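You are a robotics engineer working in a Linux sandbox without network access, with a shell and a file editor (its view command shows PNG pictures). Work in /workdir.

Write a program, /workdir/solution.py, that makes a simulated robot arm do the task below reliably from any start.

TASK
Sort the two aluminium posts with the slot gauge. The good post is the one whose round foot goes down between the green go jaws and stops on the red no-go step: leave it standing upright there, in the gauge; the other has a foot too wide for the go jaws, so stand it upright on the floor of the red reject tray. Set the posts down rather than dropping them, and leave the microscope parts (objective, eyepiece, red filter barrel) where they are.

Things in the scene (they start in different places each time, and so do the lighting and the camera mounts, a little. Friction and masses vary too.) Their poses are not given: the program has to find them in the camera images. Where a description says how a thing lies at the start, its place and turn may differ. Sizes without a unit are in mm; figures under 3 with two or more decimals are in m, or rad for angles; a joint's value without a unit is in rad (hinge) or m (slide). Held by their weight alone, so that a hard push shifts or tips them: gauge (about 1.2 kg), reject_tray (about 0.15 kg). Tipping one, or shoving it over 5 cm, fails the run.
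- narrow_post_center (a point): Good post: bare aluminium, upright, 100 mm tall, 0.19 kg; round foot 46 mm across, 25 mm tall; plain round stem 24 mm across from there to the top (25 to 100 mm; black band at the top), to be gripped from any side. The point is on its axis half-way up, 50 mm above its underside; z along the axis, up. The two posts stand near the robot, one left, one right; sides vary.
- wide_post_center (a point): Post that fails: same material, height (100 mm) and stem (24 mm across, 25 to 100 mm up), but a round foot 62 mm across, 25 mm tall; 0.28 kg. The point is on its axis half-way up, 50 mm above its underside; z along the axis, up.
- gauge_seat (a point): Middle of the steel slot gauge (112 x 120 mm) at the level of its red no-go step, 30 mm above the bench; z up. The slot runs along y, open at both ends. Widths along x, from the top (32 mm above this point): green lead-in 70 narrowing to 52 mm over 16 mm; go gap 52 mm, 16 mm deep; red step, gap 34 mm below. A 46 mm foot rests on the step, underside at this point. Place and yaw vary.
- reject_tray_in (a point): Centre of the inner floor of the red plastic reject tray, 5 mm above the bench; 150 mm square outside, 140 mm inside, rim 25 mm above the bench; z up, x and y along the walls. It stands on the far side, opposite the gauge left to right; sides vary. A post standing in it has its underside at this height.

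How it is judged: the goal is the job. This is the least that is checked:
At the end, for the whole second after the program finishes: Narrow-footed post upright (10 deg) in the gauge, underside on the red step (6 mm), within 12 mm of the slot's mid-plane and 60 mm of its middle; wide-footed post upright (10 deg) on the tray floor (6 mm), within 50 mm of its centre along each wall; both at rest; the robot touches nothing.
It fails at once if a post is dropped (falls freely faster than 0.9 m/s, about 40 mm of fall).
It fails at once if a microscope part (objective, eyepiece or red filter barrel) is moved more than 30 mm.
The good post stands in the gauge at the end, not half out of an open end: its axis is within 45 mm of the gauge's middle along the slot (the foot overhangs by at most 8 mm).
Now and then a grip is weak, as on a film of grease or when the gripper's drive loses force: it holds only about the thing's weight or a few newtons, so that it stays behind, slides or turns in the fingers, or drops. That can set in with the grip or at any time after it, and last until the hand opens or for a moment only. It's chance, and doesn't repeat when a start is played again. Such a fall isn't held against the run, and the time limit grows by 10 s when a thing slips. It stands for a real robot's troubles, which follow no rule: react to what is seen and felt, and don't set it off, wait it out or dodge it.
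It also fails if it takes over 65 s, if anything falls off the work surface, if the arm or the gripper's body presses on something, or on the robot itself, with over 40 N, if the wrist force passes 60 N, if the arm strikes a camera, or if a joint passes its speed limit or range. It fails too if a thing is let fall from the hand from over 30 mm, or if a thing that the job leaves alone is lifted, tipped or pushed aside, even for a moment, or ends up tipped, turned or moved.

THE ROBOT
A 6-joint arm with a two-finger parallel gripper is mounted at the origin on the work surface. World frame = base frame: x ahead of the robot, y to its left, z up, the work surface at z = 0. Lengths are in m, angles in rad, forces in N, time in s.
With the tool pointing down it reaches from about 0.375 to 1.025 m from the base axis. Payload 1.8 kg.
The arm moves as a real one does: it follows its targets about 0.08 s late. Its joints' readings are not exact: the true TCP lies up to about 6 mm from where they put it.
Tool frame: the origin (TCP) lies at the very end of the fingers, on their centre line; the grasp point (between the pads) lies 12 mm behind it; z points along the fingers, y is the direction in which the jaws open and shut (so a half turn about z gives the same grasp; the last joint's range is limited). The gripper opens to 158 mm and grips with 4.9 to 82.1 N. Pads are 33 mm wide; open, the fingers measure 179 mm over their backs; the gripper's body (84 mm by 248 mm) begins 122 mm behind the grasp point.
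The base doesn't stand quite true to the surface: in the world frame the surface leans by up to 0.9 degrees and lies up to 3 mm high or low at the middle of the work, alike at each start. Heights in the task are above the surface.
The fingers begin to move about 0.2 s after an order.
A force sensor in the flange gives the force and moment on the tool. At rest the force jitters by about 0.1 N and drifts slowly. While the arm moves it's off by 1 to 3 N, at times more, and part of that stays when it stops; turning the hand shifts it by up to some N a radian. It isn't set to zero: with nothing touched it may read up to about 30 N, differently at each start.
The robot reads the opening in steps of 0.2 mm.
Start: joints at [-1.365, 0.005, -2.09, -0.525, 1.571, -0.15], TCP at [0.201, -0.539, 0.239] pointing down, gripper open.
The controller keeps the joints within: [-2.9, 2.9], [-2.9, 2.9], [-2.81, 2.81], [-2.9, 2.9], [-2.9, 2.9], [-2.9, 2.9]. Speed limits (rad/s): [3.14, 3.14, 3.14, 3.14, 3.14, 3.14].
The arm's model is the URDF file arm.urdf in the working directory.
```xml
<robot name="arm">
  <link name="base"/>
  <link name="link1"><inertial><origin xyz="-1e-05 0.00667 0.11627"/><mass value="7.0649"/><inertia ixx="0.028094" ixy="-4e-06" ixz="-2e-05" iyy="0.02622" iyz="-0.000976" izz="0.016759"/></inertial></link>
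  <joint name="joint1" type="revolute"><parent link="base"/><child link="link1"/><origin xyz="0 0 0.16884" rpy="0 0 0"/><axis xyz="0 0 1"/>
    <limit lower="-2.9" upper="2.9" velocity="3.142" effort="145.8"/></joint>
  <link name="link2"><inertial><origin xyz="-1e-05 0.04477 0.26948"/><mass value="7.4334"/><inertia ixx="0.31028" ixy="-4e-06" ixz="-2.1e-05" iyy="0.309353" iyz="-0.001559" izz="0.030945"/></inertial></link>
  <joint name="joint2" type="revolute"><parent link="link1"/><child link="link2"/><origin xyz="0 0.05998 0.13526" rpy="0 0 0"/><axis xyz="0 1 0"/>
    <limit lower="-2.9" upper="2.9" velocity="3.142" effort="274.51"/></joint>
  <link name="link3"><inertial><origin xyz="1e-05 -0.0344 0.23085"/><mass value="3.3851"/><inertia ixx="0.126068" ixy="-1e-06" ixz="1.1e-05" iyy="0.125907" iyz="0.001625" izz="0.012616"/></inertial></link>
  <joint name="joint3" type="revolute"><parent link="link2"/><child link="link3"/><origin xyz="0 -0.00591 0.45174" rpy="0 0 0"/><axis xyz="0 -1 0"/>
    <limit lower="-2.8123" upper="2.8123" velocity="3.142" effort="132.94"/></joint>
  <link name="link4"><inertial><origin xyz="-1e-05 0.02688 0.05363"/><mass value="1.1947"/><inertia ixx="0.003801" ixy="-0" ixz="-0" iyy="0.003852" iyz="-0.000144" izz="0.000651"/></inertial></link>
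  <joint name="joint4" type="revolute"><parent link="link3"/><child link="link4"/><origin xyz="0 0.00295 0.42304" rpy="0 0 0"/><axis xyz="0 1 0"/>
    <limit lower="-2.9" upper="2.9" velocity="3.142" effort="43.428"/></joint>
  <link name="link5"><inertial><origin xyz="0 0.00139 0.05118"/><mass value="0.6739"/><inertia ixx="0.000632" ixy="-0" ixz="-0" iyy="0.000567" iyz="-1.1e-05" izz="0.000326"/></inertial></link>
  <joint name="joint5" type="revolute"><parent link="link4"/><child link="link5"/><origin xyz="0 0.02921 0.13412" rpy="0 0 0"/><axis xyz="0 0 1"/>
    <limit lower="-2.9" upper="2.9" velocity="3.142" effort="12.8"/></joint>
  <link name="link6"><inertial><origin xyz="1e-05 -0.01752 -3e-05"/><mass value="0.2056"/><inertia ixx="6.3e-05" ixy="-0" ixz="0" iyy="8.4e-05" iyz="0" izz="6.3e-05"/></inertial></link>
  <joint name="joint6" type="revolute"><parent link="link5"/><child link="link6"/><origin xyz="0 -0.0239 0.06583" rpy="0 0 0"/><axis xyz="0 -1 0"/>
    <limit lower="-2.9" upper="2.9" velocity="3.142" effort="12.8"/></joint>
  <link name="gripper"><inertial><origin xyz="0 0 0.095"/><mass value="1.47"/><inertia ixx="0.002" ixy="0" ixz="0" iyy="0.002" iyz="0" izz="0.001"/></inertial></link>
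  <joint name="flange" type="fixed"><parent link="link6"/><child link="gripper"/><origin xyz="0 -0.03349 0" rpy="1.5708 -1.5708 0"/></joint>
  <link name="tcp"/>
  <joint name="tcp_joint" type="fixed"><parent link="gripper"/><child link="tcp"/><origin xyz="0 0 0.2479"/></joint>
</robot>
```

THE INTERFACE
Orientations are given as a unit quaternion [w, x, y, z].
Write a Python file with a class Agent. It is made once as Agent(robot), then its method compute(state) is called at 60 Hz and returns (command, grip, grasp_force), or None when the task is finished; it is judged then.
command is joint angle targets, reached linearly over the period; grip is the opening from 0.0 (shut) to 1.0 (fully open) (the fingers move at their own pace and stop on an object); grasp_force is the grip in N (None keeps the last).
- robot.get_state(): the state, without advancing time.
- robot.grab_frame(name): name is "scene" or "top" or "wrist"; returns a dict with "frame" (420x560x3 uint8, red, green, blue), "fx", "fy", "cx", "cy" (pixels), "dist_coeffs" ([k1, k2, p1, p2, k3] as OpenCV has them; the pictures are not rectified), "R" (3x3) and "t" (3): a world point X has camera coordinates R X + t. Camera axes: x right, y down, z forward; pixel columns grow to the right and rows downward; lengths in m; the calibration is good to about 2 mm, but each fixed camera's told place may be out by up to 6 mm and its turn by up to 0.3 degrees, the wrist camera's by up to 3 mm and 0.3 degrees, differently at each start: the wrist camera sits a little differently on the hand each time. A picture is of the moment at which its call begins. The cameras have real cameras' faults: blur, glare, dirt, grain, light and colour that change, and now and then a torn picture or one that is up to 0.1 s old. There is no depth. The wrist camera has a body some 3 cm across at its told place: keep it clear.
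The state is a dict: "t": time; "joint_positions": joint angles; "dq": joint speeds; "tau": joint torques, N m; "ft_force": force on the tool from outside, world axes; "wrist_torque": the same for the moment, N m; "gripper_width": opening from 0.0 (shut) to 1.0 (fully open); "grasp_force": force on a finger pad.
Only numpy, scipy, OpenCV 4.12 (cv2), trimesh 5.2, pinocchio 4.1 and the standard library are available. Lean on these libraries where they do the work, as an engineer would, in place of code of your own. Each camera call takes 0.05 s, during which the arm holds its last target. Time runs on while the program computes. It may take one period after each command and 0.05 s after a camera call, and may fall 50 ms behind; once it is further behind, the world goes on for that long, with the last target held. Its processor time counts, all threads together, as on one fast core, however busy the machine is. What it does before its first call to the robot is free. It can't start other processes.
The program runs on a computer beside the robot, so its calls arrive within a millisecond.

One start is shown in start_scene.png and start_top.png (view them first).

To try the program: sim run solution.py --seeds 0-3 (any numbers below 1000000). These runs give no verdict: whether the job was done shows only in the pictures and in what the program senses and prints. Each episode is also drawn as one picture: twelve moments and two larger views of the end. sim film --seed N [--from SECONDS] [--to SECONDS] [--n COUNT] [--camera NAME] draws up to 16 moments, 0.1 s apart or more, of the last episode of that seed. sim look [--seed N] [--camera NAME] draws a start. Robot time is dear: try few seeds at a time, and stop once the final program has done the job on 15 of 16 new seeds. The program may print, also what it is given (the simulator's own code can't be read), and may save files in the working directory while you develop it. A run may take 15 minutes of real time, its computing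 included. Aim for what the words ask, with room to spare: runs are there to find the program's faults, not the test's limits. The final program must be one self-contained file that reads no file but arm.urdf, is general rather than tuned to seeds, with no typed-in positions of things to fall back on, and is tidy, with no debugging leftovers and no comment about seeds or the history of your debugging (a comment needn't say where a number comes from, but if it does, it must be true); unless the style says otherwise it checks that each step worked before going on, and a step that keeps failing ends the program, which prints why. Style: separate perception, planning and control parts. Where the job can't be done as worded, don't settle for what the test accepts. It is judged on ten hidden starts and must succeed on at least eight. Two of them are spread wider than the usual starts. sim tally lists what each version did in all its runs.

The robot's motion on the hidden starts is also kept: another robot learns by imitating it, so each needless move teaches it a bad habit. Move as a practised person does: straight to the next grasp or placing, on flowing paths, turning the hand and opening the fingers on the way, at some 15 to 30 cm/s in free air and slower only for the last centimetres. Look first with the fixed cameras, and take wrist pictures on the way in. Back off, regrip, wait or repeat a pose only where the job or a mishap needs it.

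View /workdir/start_scene.png

View /workdir/start_top.png

```bash
cd /workdir; ls -la; sim --help; sim run --help; sim look --help; sim film --help; nproc; python -V; diff <(cat arm.urdf) /dev/null | wc
```

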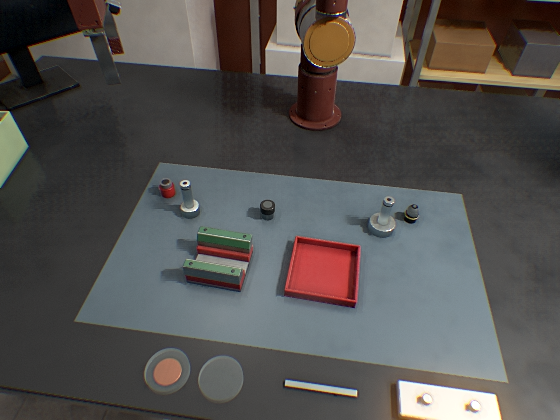

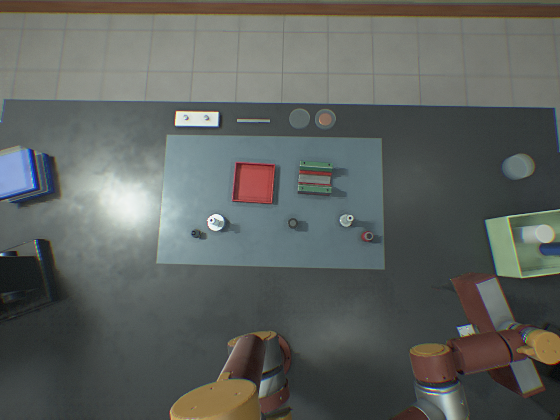

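```text
total 632
drwxr-xr-x  3 agent agent   4096 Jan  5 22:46 .
drwxr-xr-x 23 root  root    4096 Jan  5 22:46 ..
-rw-r--r--  1 agent agent   3046 Jan  1  1970 arm.urdf
drwxr-xr-x  2 agent agent   4096 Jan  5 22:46 pics
-rw-r--r--  1 agent agent 309921 Jan  1  1970 start_scene.png
-rw-r--r--  1 agent agent 316842 Jan  1  1970 start_top.png
usage: sim [-h] {run,look,film,tally} ...

positional arguments:
  {run,look,film,tally}

options:
  -h, --help            show this help message and exit
usage: sim run [-h] [--seeds SEEDS] [--film] program

positional arguments:
  program

options:
  -h, --help     show this help message and exit
  --seeds SEEDS
  --film
usage: sim look [-h] [--seed SEED] [--camera CAMERA]

options:
  -h, --help       show this help message and exit
  --seed SEED
  --camera CAMERA
usage: sim film [-h] [--seed SEED] [--from START] [--to STOP] [--n N]
                [--camera CAMERA]

options:
  -h, --help       show this help message and exit
  --seed SEED
  --from START
  --to STOP
  --n N
  --camera CAMERA
4
Python 3.13.15
     27     257    3132
```

```bash
cd /workdir; mkdir -p data; cat > grab.py <<'E'
import pickle, time, os, numpy as np
class Agent:
    def __init__(s, robot): s.r=robot
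    def compute(s, st):
        d={n:s.r.grab_frame(n) for n in ('scene','top','wrist')}
        d['scene2']=s.r.grab_frame('scene'); d['top2']=s.r.grab_frame('top')
        d['state']=st
        k=len([f for f in os.listdir('data') if f.startswith('start')])
        pickle.dump(d,open(f'data/start{k}.pkl','wb'))
        if k<2:
            np.set_printoptions(precision=4,suppress=True)
            print(st)
            for n in ('scene','top','wrist'):
                f=d[n]; print(n,{a:b for a,b in f.items() if a!='frame'}, -np.array(f['R']).T@f['t'])
        return None
E
time sim run grab.py --seeds 0-1; ls data pics; sim look --seed 2; sim tally
```

```text
seed 0: ran (1.55 s)
  peaks (forces smoothed over 0.04 s; joint_speed as a share of its limit): {'wrist_N': 0.67, 'joint_speed': 0.0}
  printed:
    {'t': 0.0, 'joint_positions': array([-1.3646,  0.0056, -2.0996, -0.5187,  1.5708, -0.1505]), 'dq': array([-0.0038,  0.0065, -0.0096,  0.0061, -0.007 ,  0.0004]), 'tau': array([  0.166 , -38.9346,  23.3002,  -5.3231,  -0.0074,   0.0116]), 'ft_force': array([ 2.656 ,  4.8251, -8.0641]), 'wrist_torque': array([ 0.1529, -0.0149,  0.0428]), 'grasp_force': 0.0, 'gripper_width': 1.0005320496579682}
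    scene {'fx': 400.5341666666667, 'fy': 400.5341666666667, 'cx': 279.5, 'cy': 209.5, 'dist_coeffs': array([-0.,  0.,  0.,  0.,  0.]), 'R': array([[-0.1519,  0.9884, -0.0085],
           [ 0.7485,  0.1094, -0.6541],
           [-0.6455, -0.1057, -0.7564]]), 't': array([ 0.1224, -0.3398,  1.2948])} [1.1088 0.0531 0.7582]
    top {'fx': 320.55625000000003, 'fy': 320.6525, 'cx': 281.67, 'cy': 203.83875, 'dist_coeffs': array([-0.0326,  0.0369, -0.0002, -0.0002, -0.0128]), 'R': array([[-0.0074, -0.9998,  0.0164],
           [-0.9875,  0.0047, -0.1574],
           [ 0.1573, -0.0173, -0.9874]]), 't': array([-0.0571,  0.5298,  1.1229])} [ 0.3461 -0.0401  1.1931]
    wrist {'fx': 378.1516666666667, 'fy': 380.0183333333334, 'cx': 279.5, 'cy': 209.5, 'dist_coeffs': array([-0.048,  0.06 ,  0.   ,  0.   ,  0.   ]), 'R': array([[-0.9372, -0.3489, -0.0023],
           [-0.3401,  0.9119,  0.2299],
           [-0.0781,  0.2162, -0.9732]]), 't': array([0.0164, 0.5227, 0.5934])} [ 0.2395 -0.5992  0.4574]
seed 1: ran (1.55 s)
  peaks (forces smoothed over 0.04 s; joint_speed as a share of its limit): {'wrist_N': 0.67, 'joint_speed': 0.0}
  printed:
    {'t': 0.0, 'joint_positions': array([-1.3645,  0.0056, -2.0996, -0.5187,  1.5708, -0.1505]), 'dq': array([-0.0051,  0.0074, -0.0093,  0.0068, -0.0034,  0.002 ]), 'tau': array([  0.1722, -38.9722,  23.3145,  -5.3188,   0.0244,   0.0269]), 'ft_force': array([ 0.6412, -4.7993, -2.0848]), 'wrist_torque': array([0.0207, 0.007 , 0.0102]), 'grasp_force': 0.0, 'gripper_width': 1.0005320496579682}
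    scene {'fx': 400.5341666666667, 'fy': 400.5341666666667, 'cx': 279.5, 'cy': 209.5, 'dist_coeffs': array([-0.,  0.,  0.,  0.,  0.]), 'R': array([[-0.1019,  0.9948, -0.0078],
           [ 0.7394,  0.0705, -0.6695],
           [-0.6655, -0.074 , -0.7428]]), 't': array([ 0.0879, -0.3421,  1.277 ])} [1.1117 0.0311 0.7201]
    top {'fx': 320.55625000000003, 'fy': 320.6525, 'cx': 281.67, 'cy': 203.83875, 'dist_coeffs': array([-0.0326,  0.0369, -0.0002, -0.0002, -0.0128]), 'R': array([[-0.0199, -0.9997,  0.0105],
           [-0.9859,  0.0179, -0.1662],
           [ 0.166 , -0.0136, -0.986 ]]), 't': array([-0.0354,  0.5261,  1.1421])} [ 0.3285 -0.0293  1.2139]
    wrist {'fx': 378.1516666666667, 'fy': 380.0183333333334, 'cx': 279.5, 'cy': 209.5, 'dist_coeffs': array([-0.048,  0.06 ,  0.   ,  0.   ,  0.   ]), 'R': array([[-0.9371, -0.349 , -0.0025],
           [-0.3402,  0.9119,  0.2294],
           [-0.0778,  0.2158, -0.9733]]), 't': array([0.0165, 0.523 , 0.5934])} [ 0.2396 -0.5993  0.4576]
2 run
data:
start0.pkl
start1.pkl

pics:
picture: /workdir/pics/look_1.png
version 1, grab.py: 2 runs, on seeds 0-1; peak wrist force 1 N, highest fall 0 mm, largest shift of a thing to be left alone 0 mm
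The program as it stands hasn't run.

real	0m2.394s
user	0m0.019s
sys	0m0.007s
```

```bash
cd /workdir; sim run grab.py --seeds 2-13 | grep -c ran; cat > view.py <<'E'
import pickle,cv2,numpy as np
D=[pickle.load(open(f'data/start{k}.pkl','rb')) for k in range(14)]
def mont(ims,c): return np.vstack([np.hstack(ims[i:i+c]) for i in range(0,len(ims),c)])[...,::-1]
cv2.imwrite('pics/a.png',mont([d['scene']['frame'] for d in D[:12]],3))
cv2.imwrite('pics/b.png',mont([cv2.resize(d['top']['frame'][90:300,130:410],None,fx=2,fy=2,interpolation=cv2.INTER_CUBIC) for d in D[:12]],3))
cv2.imwrite('pics/c.png',mont([cv2.resize(D[0]['scene']['frame'][150:330,130:450],None,fx=5,fy=5,interpolation=cv2.INTER_CUBIC)],1))
cv2.imwrite('pics/d.png',mont([d['wrist']['frame'] for d in D[:2]],2))
E
python view.py
```

View /workdir/pics/a.png

View /workdir/pics/b.png

View /workdir/pics/c.png

View /workdir/pics/d.png

```text
12
```

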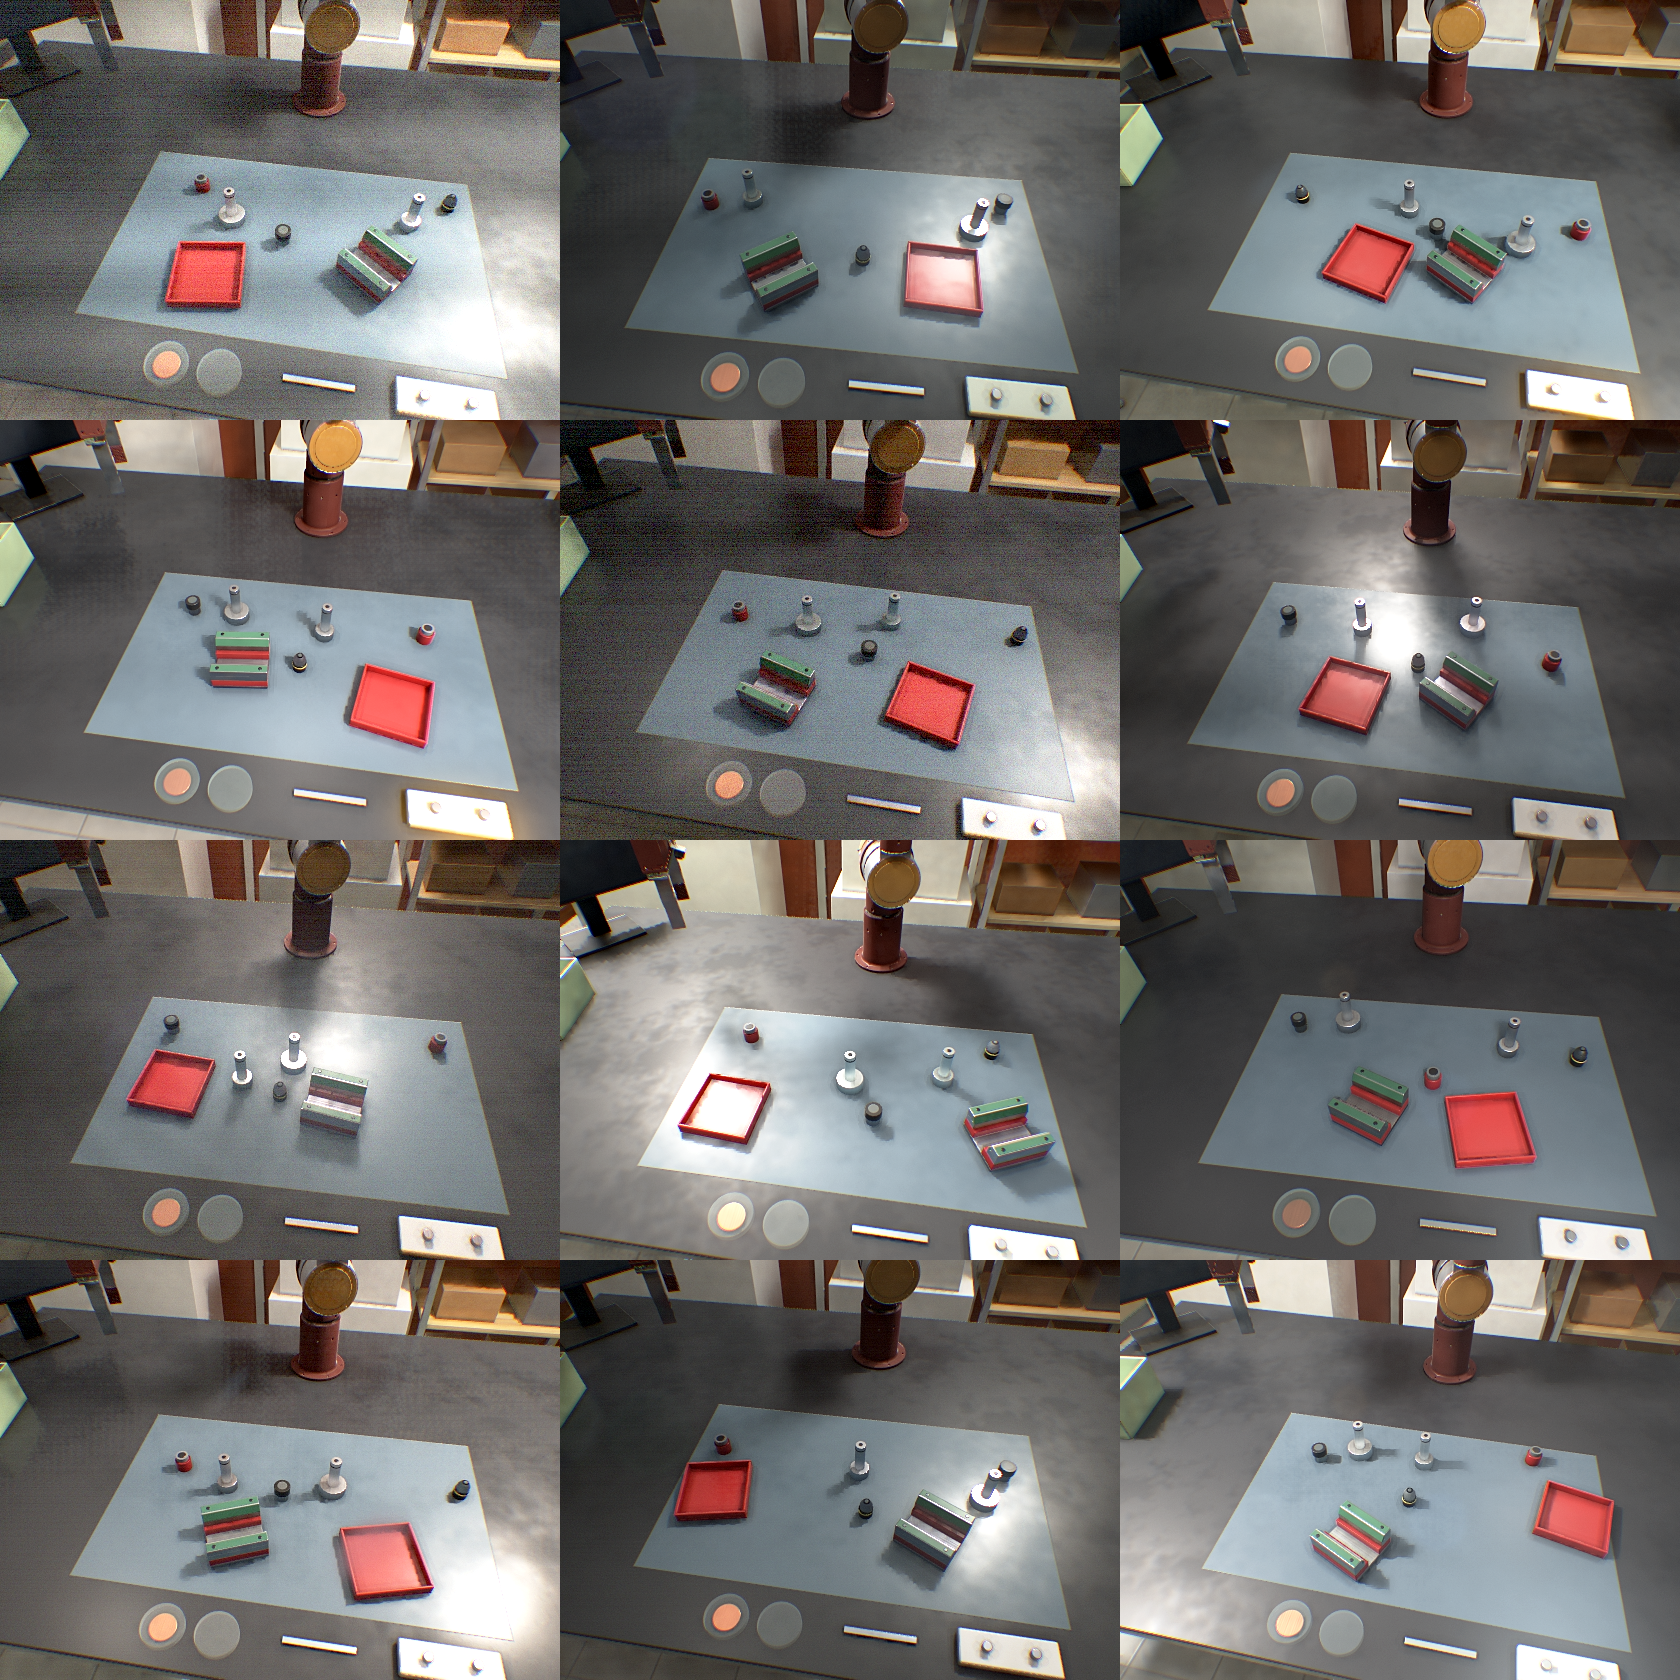

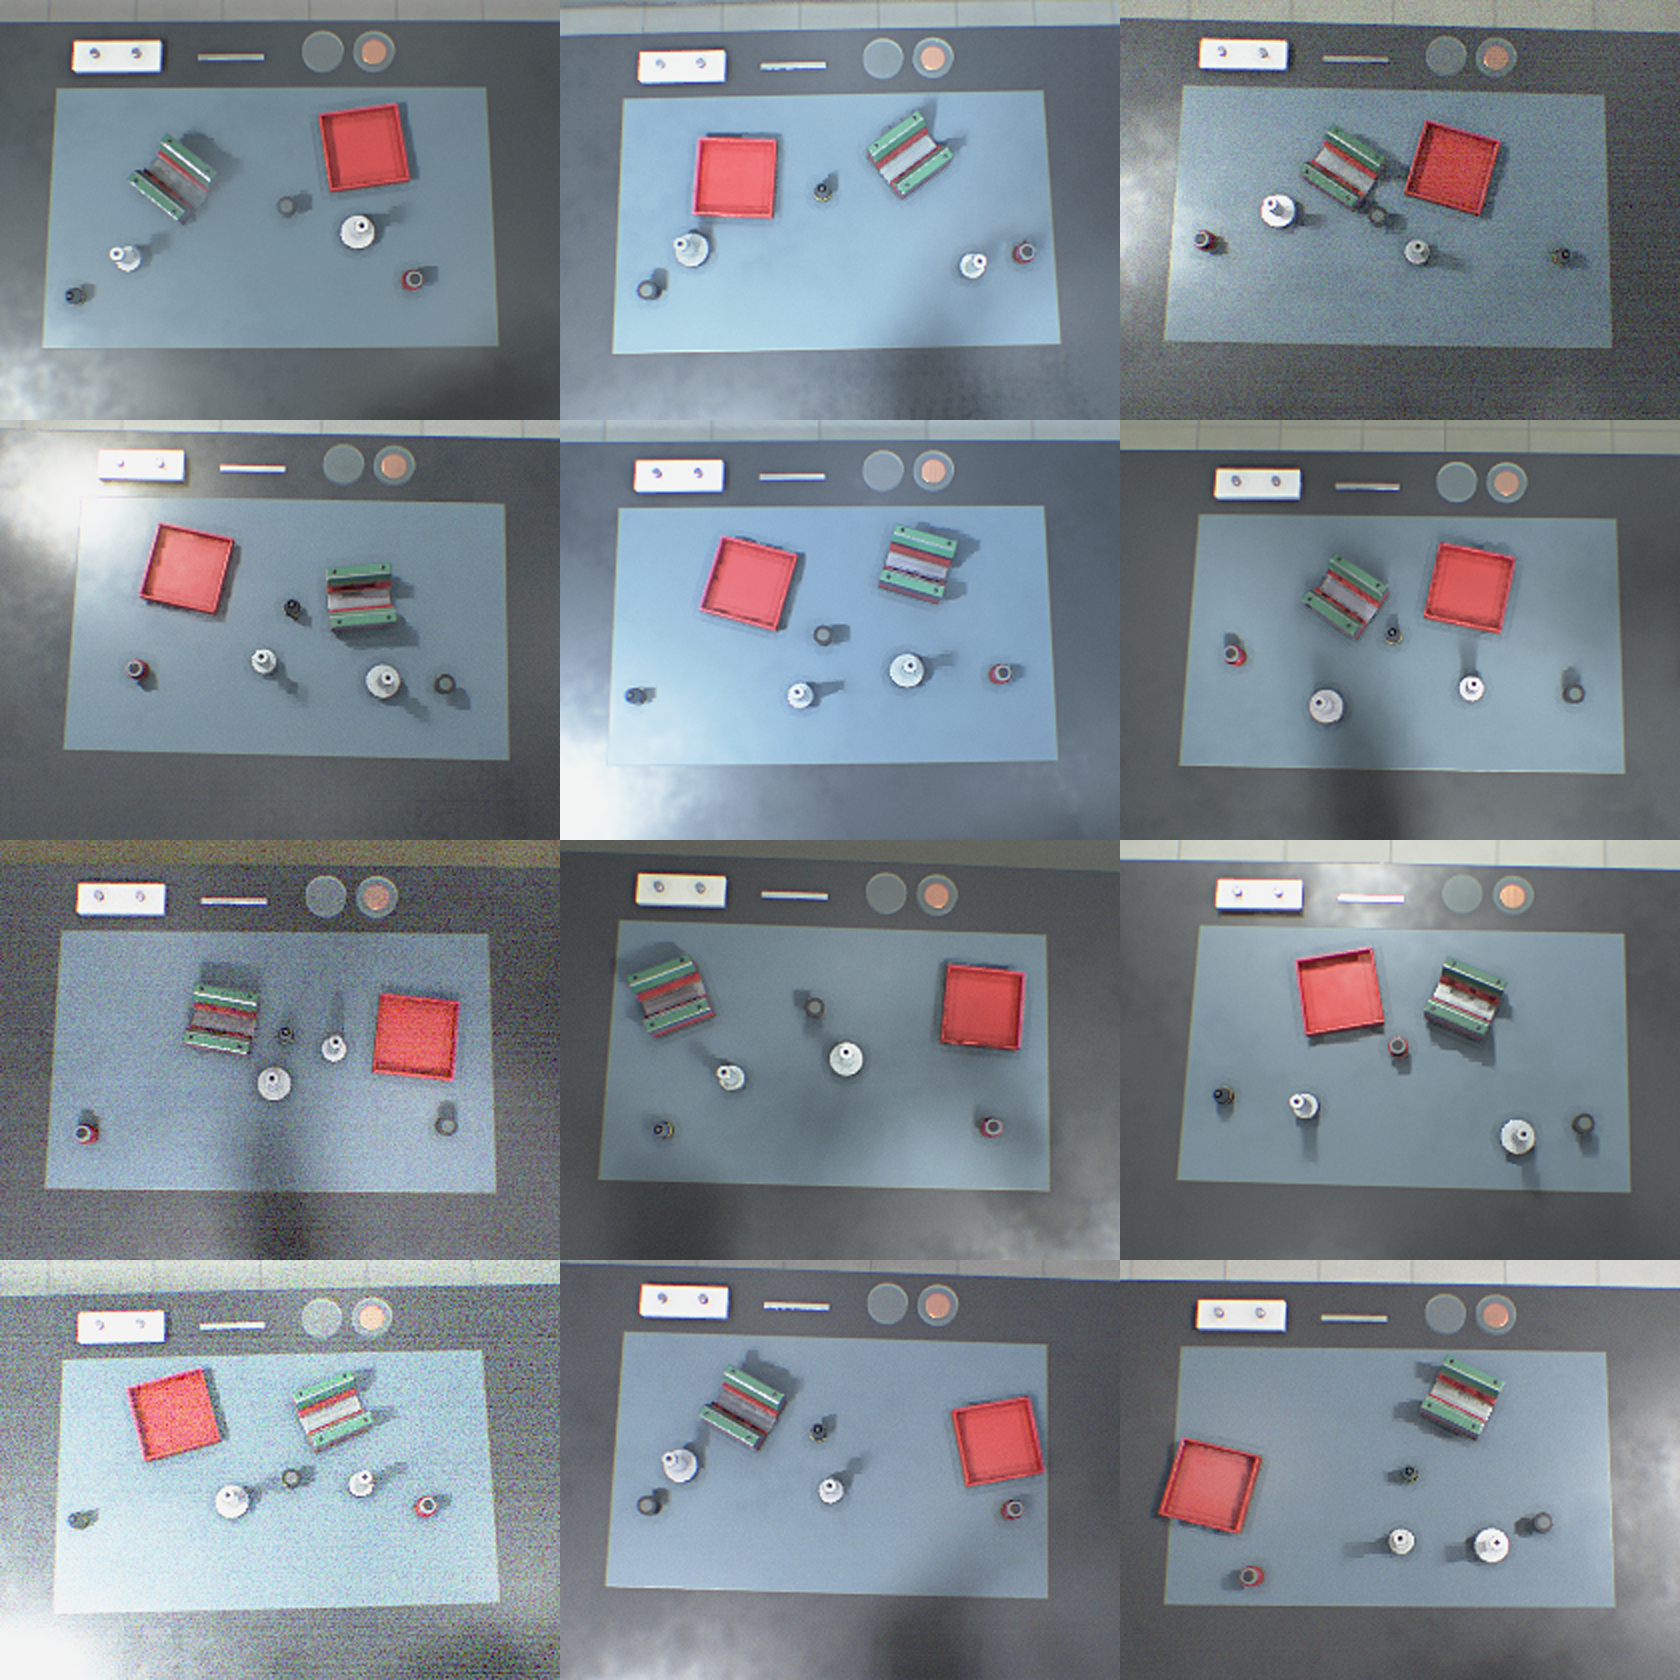

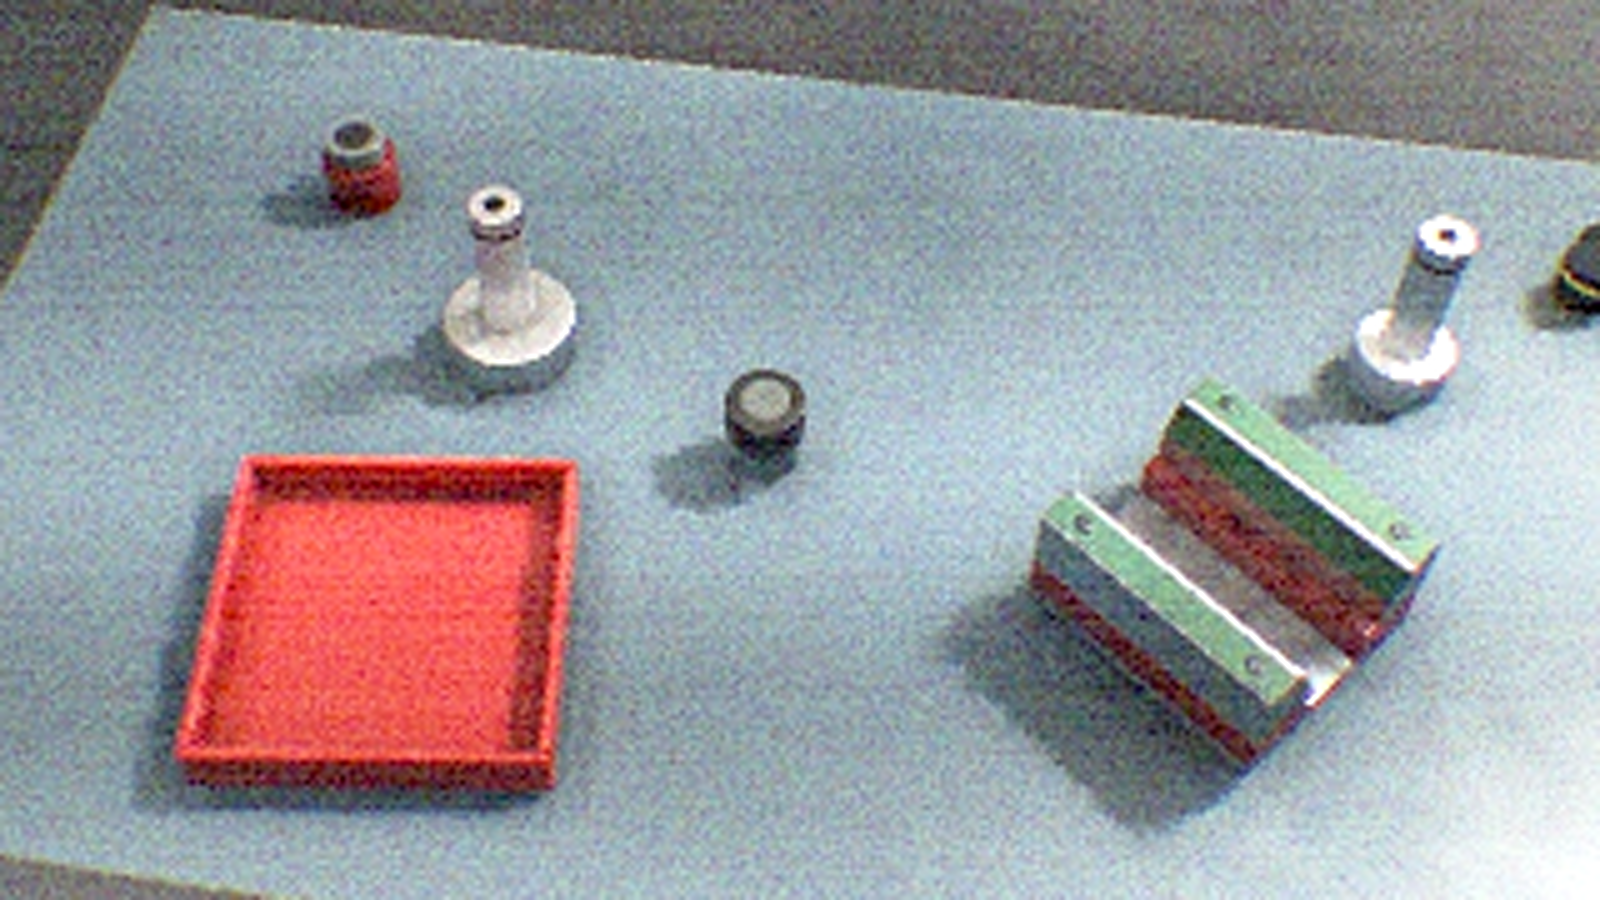

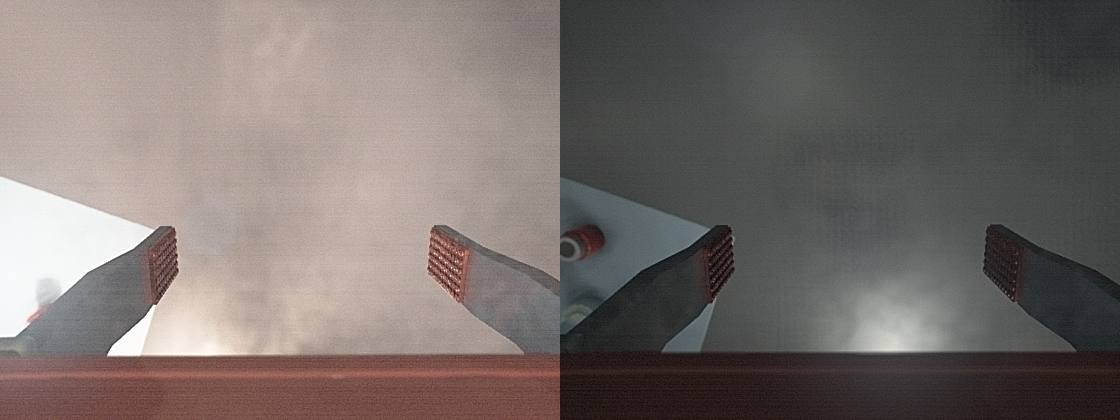

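```bash
cd /workdir; cat > p0.py <<'E'
import pickle,cv2,numpy as np,time,pinocchio as pin
from scipy import ndimage
np.set_printoptions(precision=4,suppress=True,linewidth=160)
class View:
    def __init__(s,f):
        s.img=f['frame']; s.R=np.array(f['R']); s.t=np.array(f['t']); s.f=np.array([f['fx'],f['fy']]); s.c=np.array([f['cx'],f['cy']]); s.d=np.array(f['dist_coeffs'],float)
        s.K=np.array([[f['fx'],0,f['cx']],[0,f['fy'],f['cy']],[0,0,1]]); s.eye=-s.R.T@s.t
    def plan(s,z,o=(0.28,-0.56),n=(300,560),c=0.002):
        H=np.column_stack([s.R[:,0]*c,s.R[:,1]*c,s.R@[o[0],o[1],z]+s.t])
        mx,my=cv2.initUndistortRectifyMap(s.K,s.d,np.linalg.inv(H),np.eye(3),n,cv2.CV_32FC1)
        return cv2.remap(s.img,mx,my,cv2.INTER_CUBIC,borderMode=cv2.BORDER_REPLICATE)
if __name__=='__main__':
    D=[pickle.load(open(f'data/start{k}.pkl','rb')) for k in range(14)]
    m=pin.buildModelFromUrdf('arm.urdf'); da=m.createData()
    for d in D[:4]:
        pin.framesForwardKinematics(m,da,d['state']['joint_positions']); T=da.oMf[m.getFrameId('tcp')]
        w=View(d['wrist']); print(T.rotation.T@(w.eye-T.translation))
    print(T, T.rotation.T@w.R.T)
    rows=[]
    for k in (1,6,10):
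        r=[]
        for n in('top','scene'):
            p=View(D[k][n]).plan(0.062); f=cv2.GaussianBlur(p.astype(np.float32),(0,0),1.2); s=f.sum(2)+30
            g=(f[...,1]-np.maximum(f[...,0],f[...,2]))/s; rr=(f[...,0]-f[...,1])/s
            r+=[p]+[np.dstack([np.clip(x,0,255).astype(np.uint8)]*3) for x in (128+g*1500,80+rr*600)]
        rows.append(np.hstack(r))
    cv2.imwrite('pics/a.png',np.vstack(rows)[...,::-1])
    cv2.imwrite('pics/c.png',cv2.resize(D[3]['scene']['frame'][150:330,150:470],None,fx=5,fy=5,interpolation=cv2.INTER_CUBIC)[...,::-1])
E
python p0.py
```

View /workdir/pics/a.png

View /workdir/pics/c.png

```text
[ 0.0733 -0.0146 -0.2265]
[ 0.0734 -0.0147 -0.2268]
[ 0.0734 -0.0147 -0.2268]
[ 0.0734 -0.0147 -0.2268]
  R =
   0.349212   -0.937039 -0.00315129
  -0.936914   -0.349217   0.0154487
 -0.0155765 -0.00244238   -0.999876
  p =  0.199459 -0.532118  0.231939
 [[-0.0002 -0.9768 -0.2142]
 [ 1.     -0.0002 -0.0001]
 [ 0.     -0.2142  0.9768]]
```

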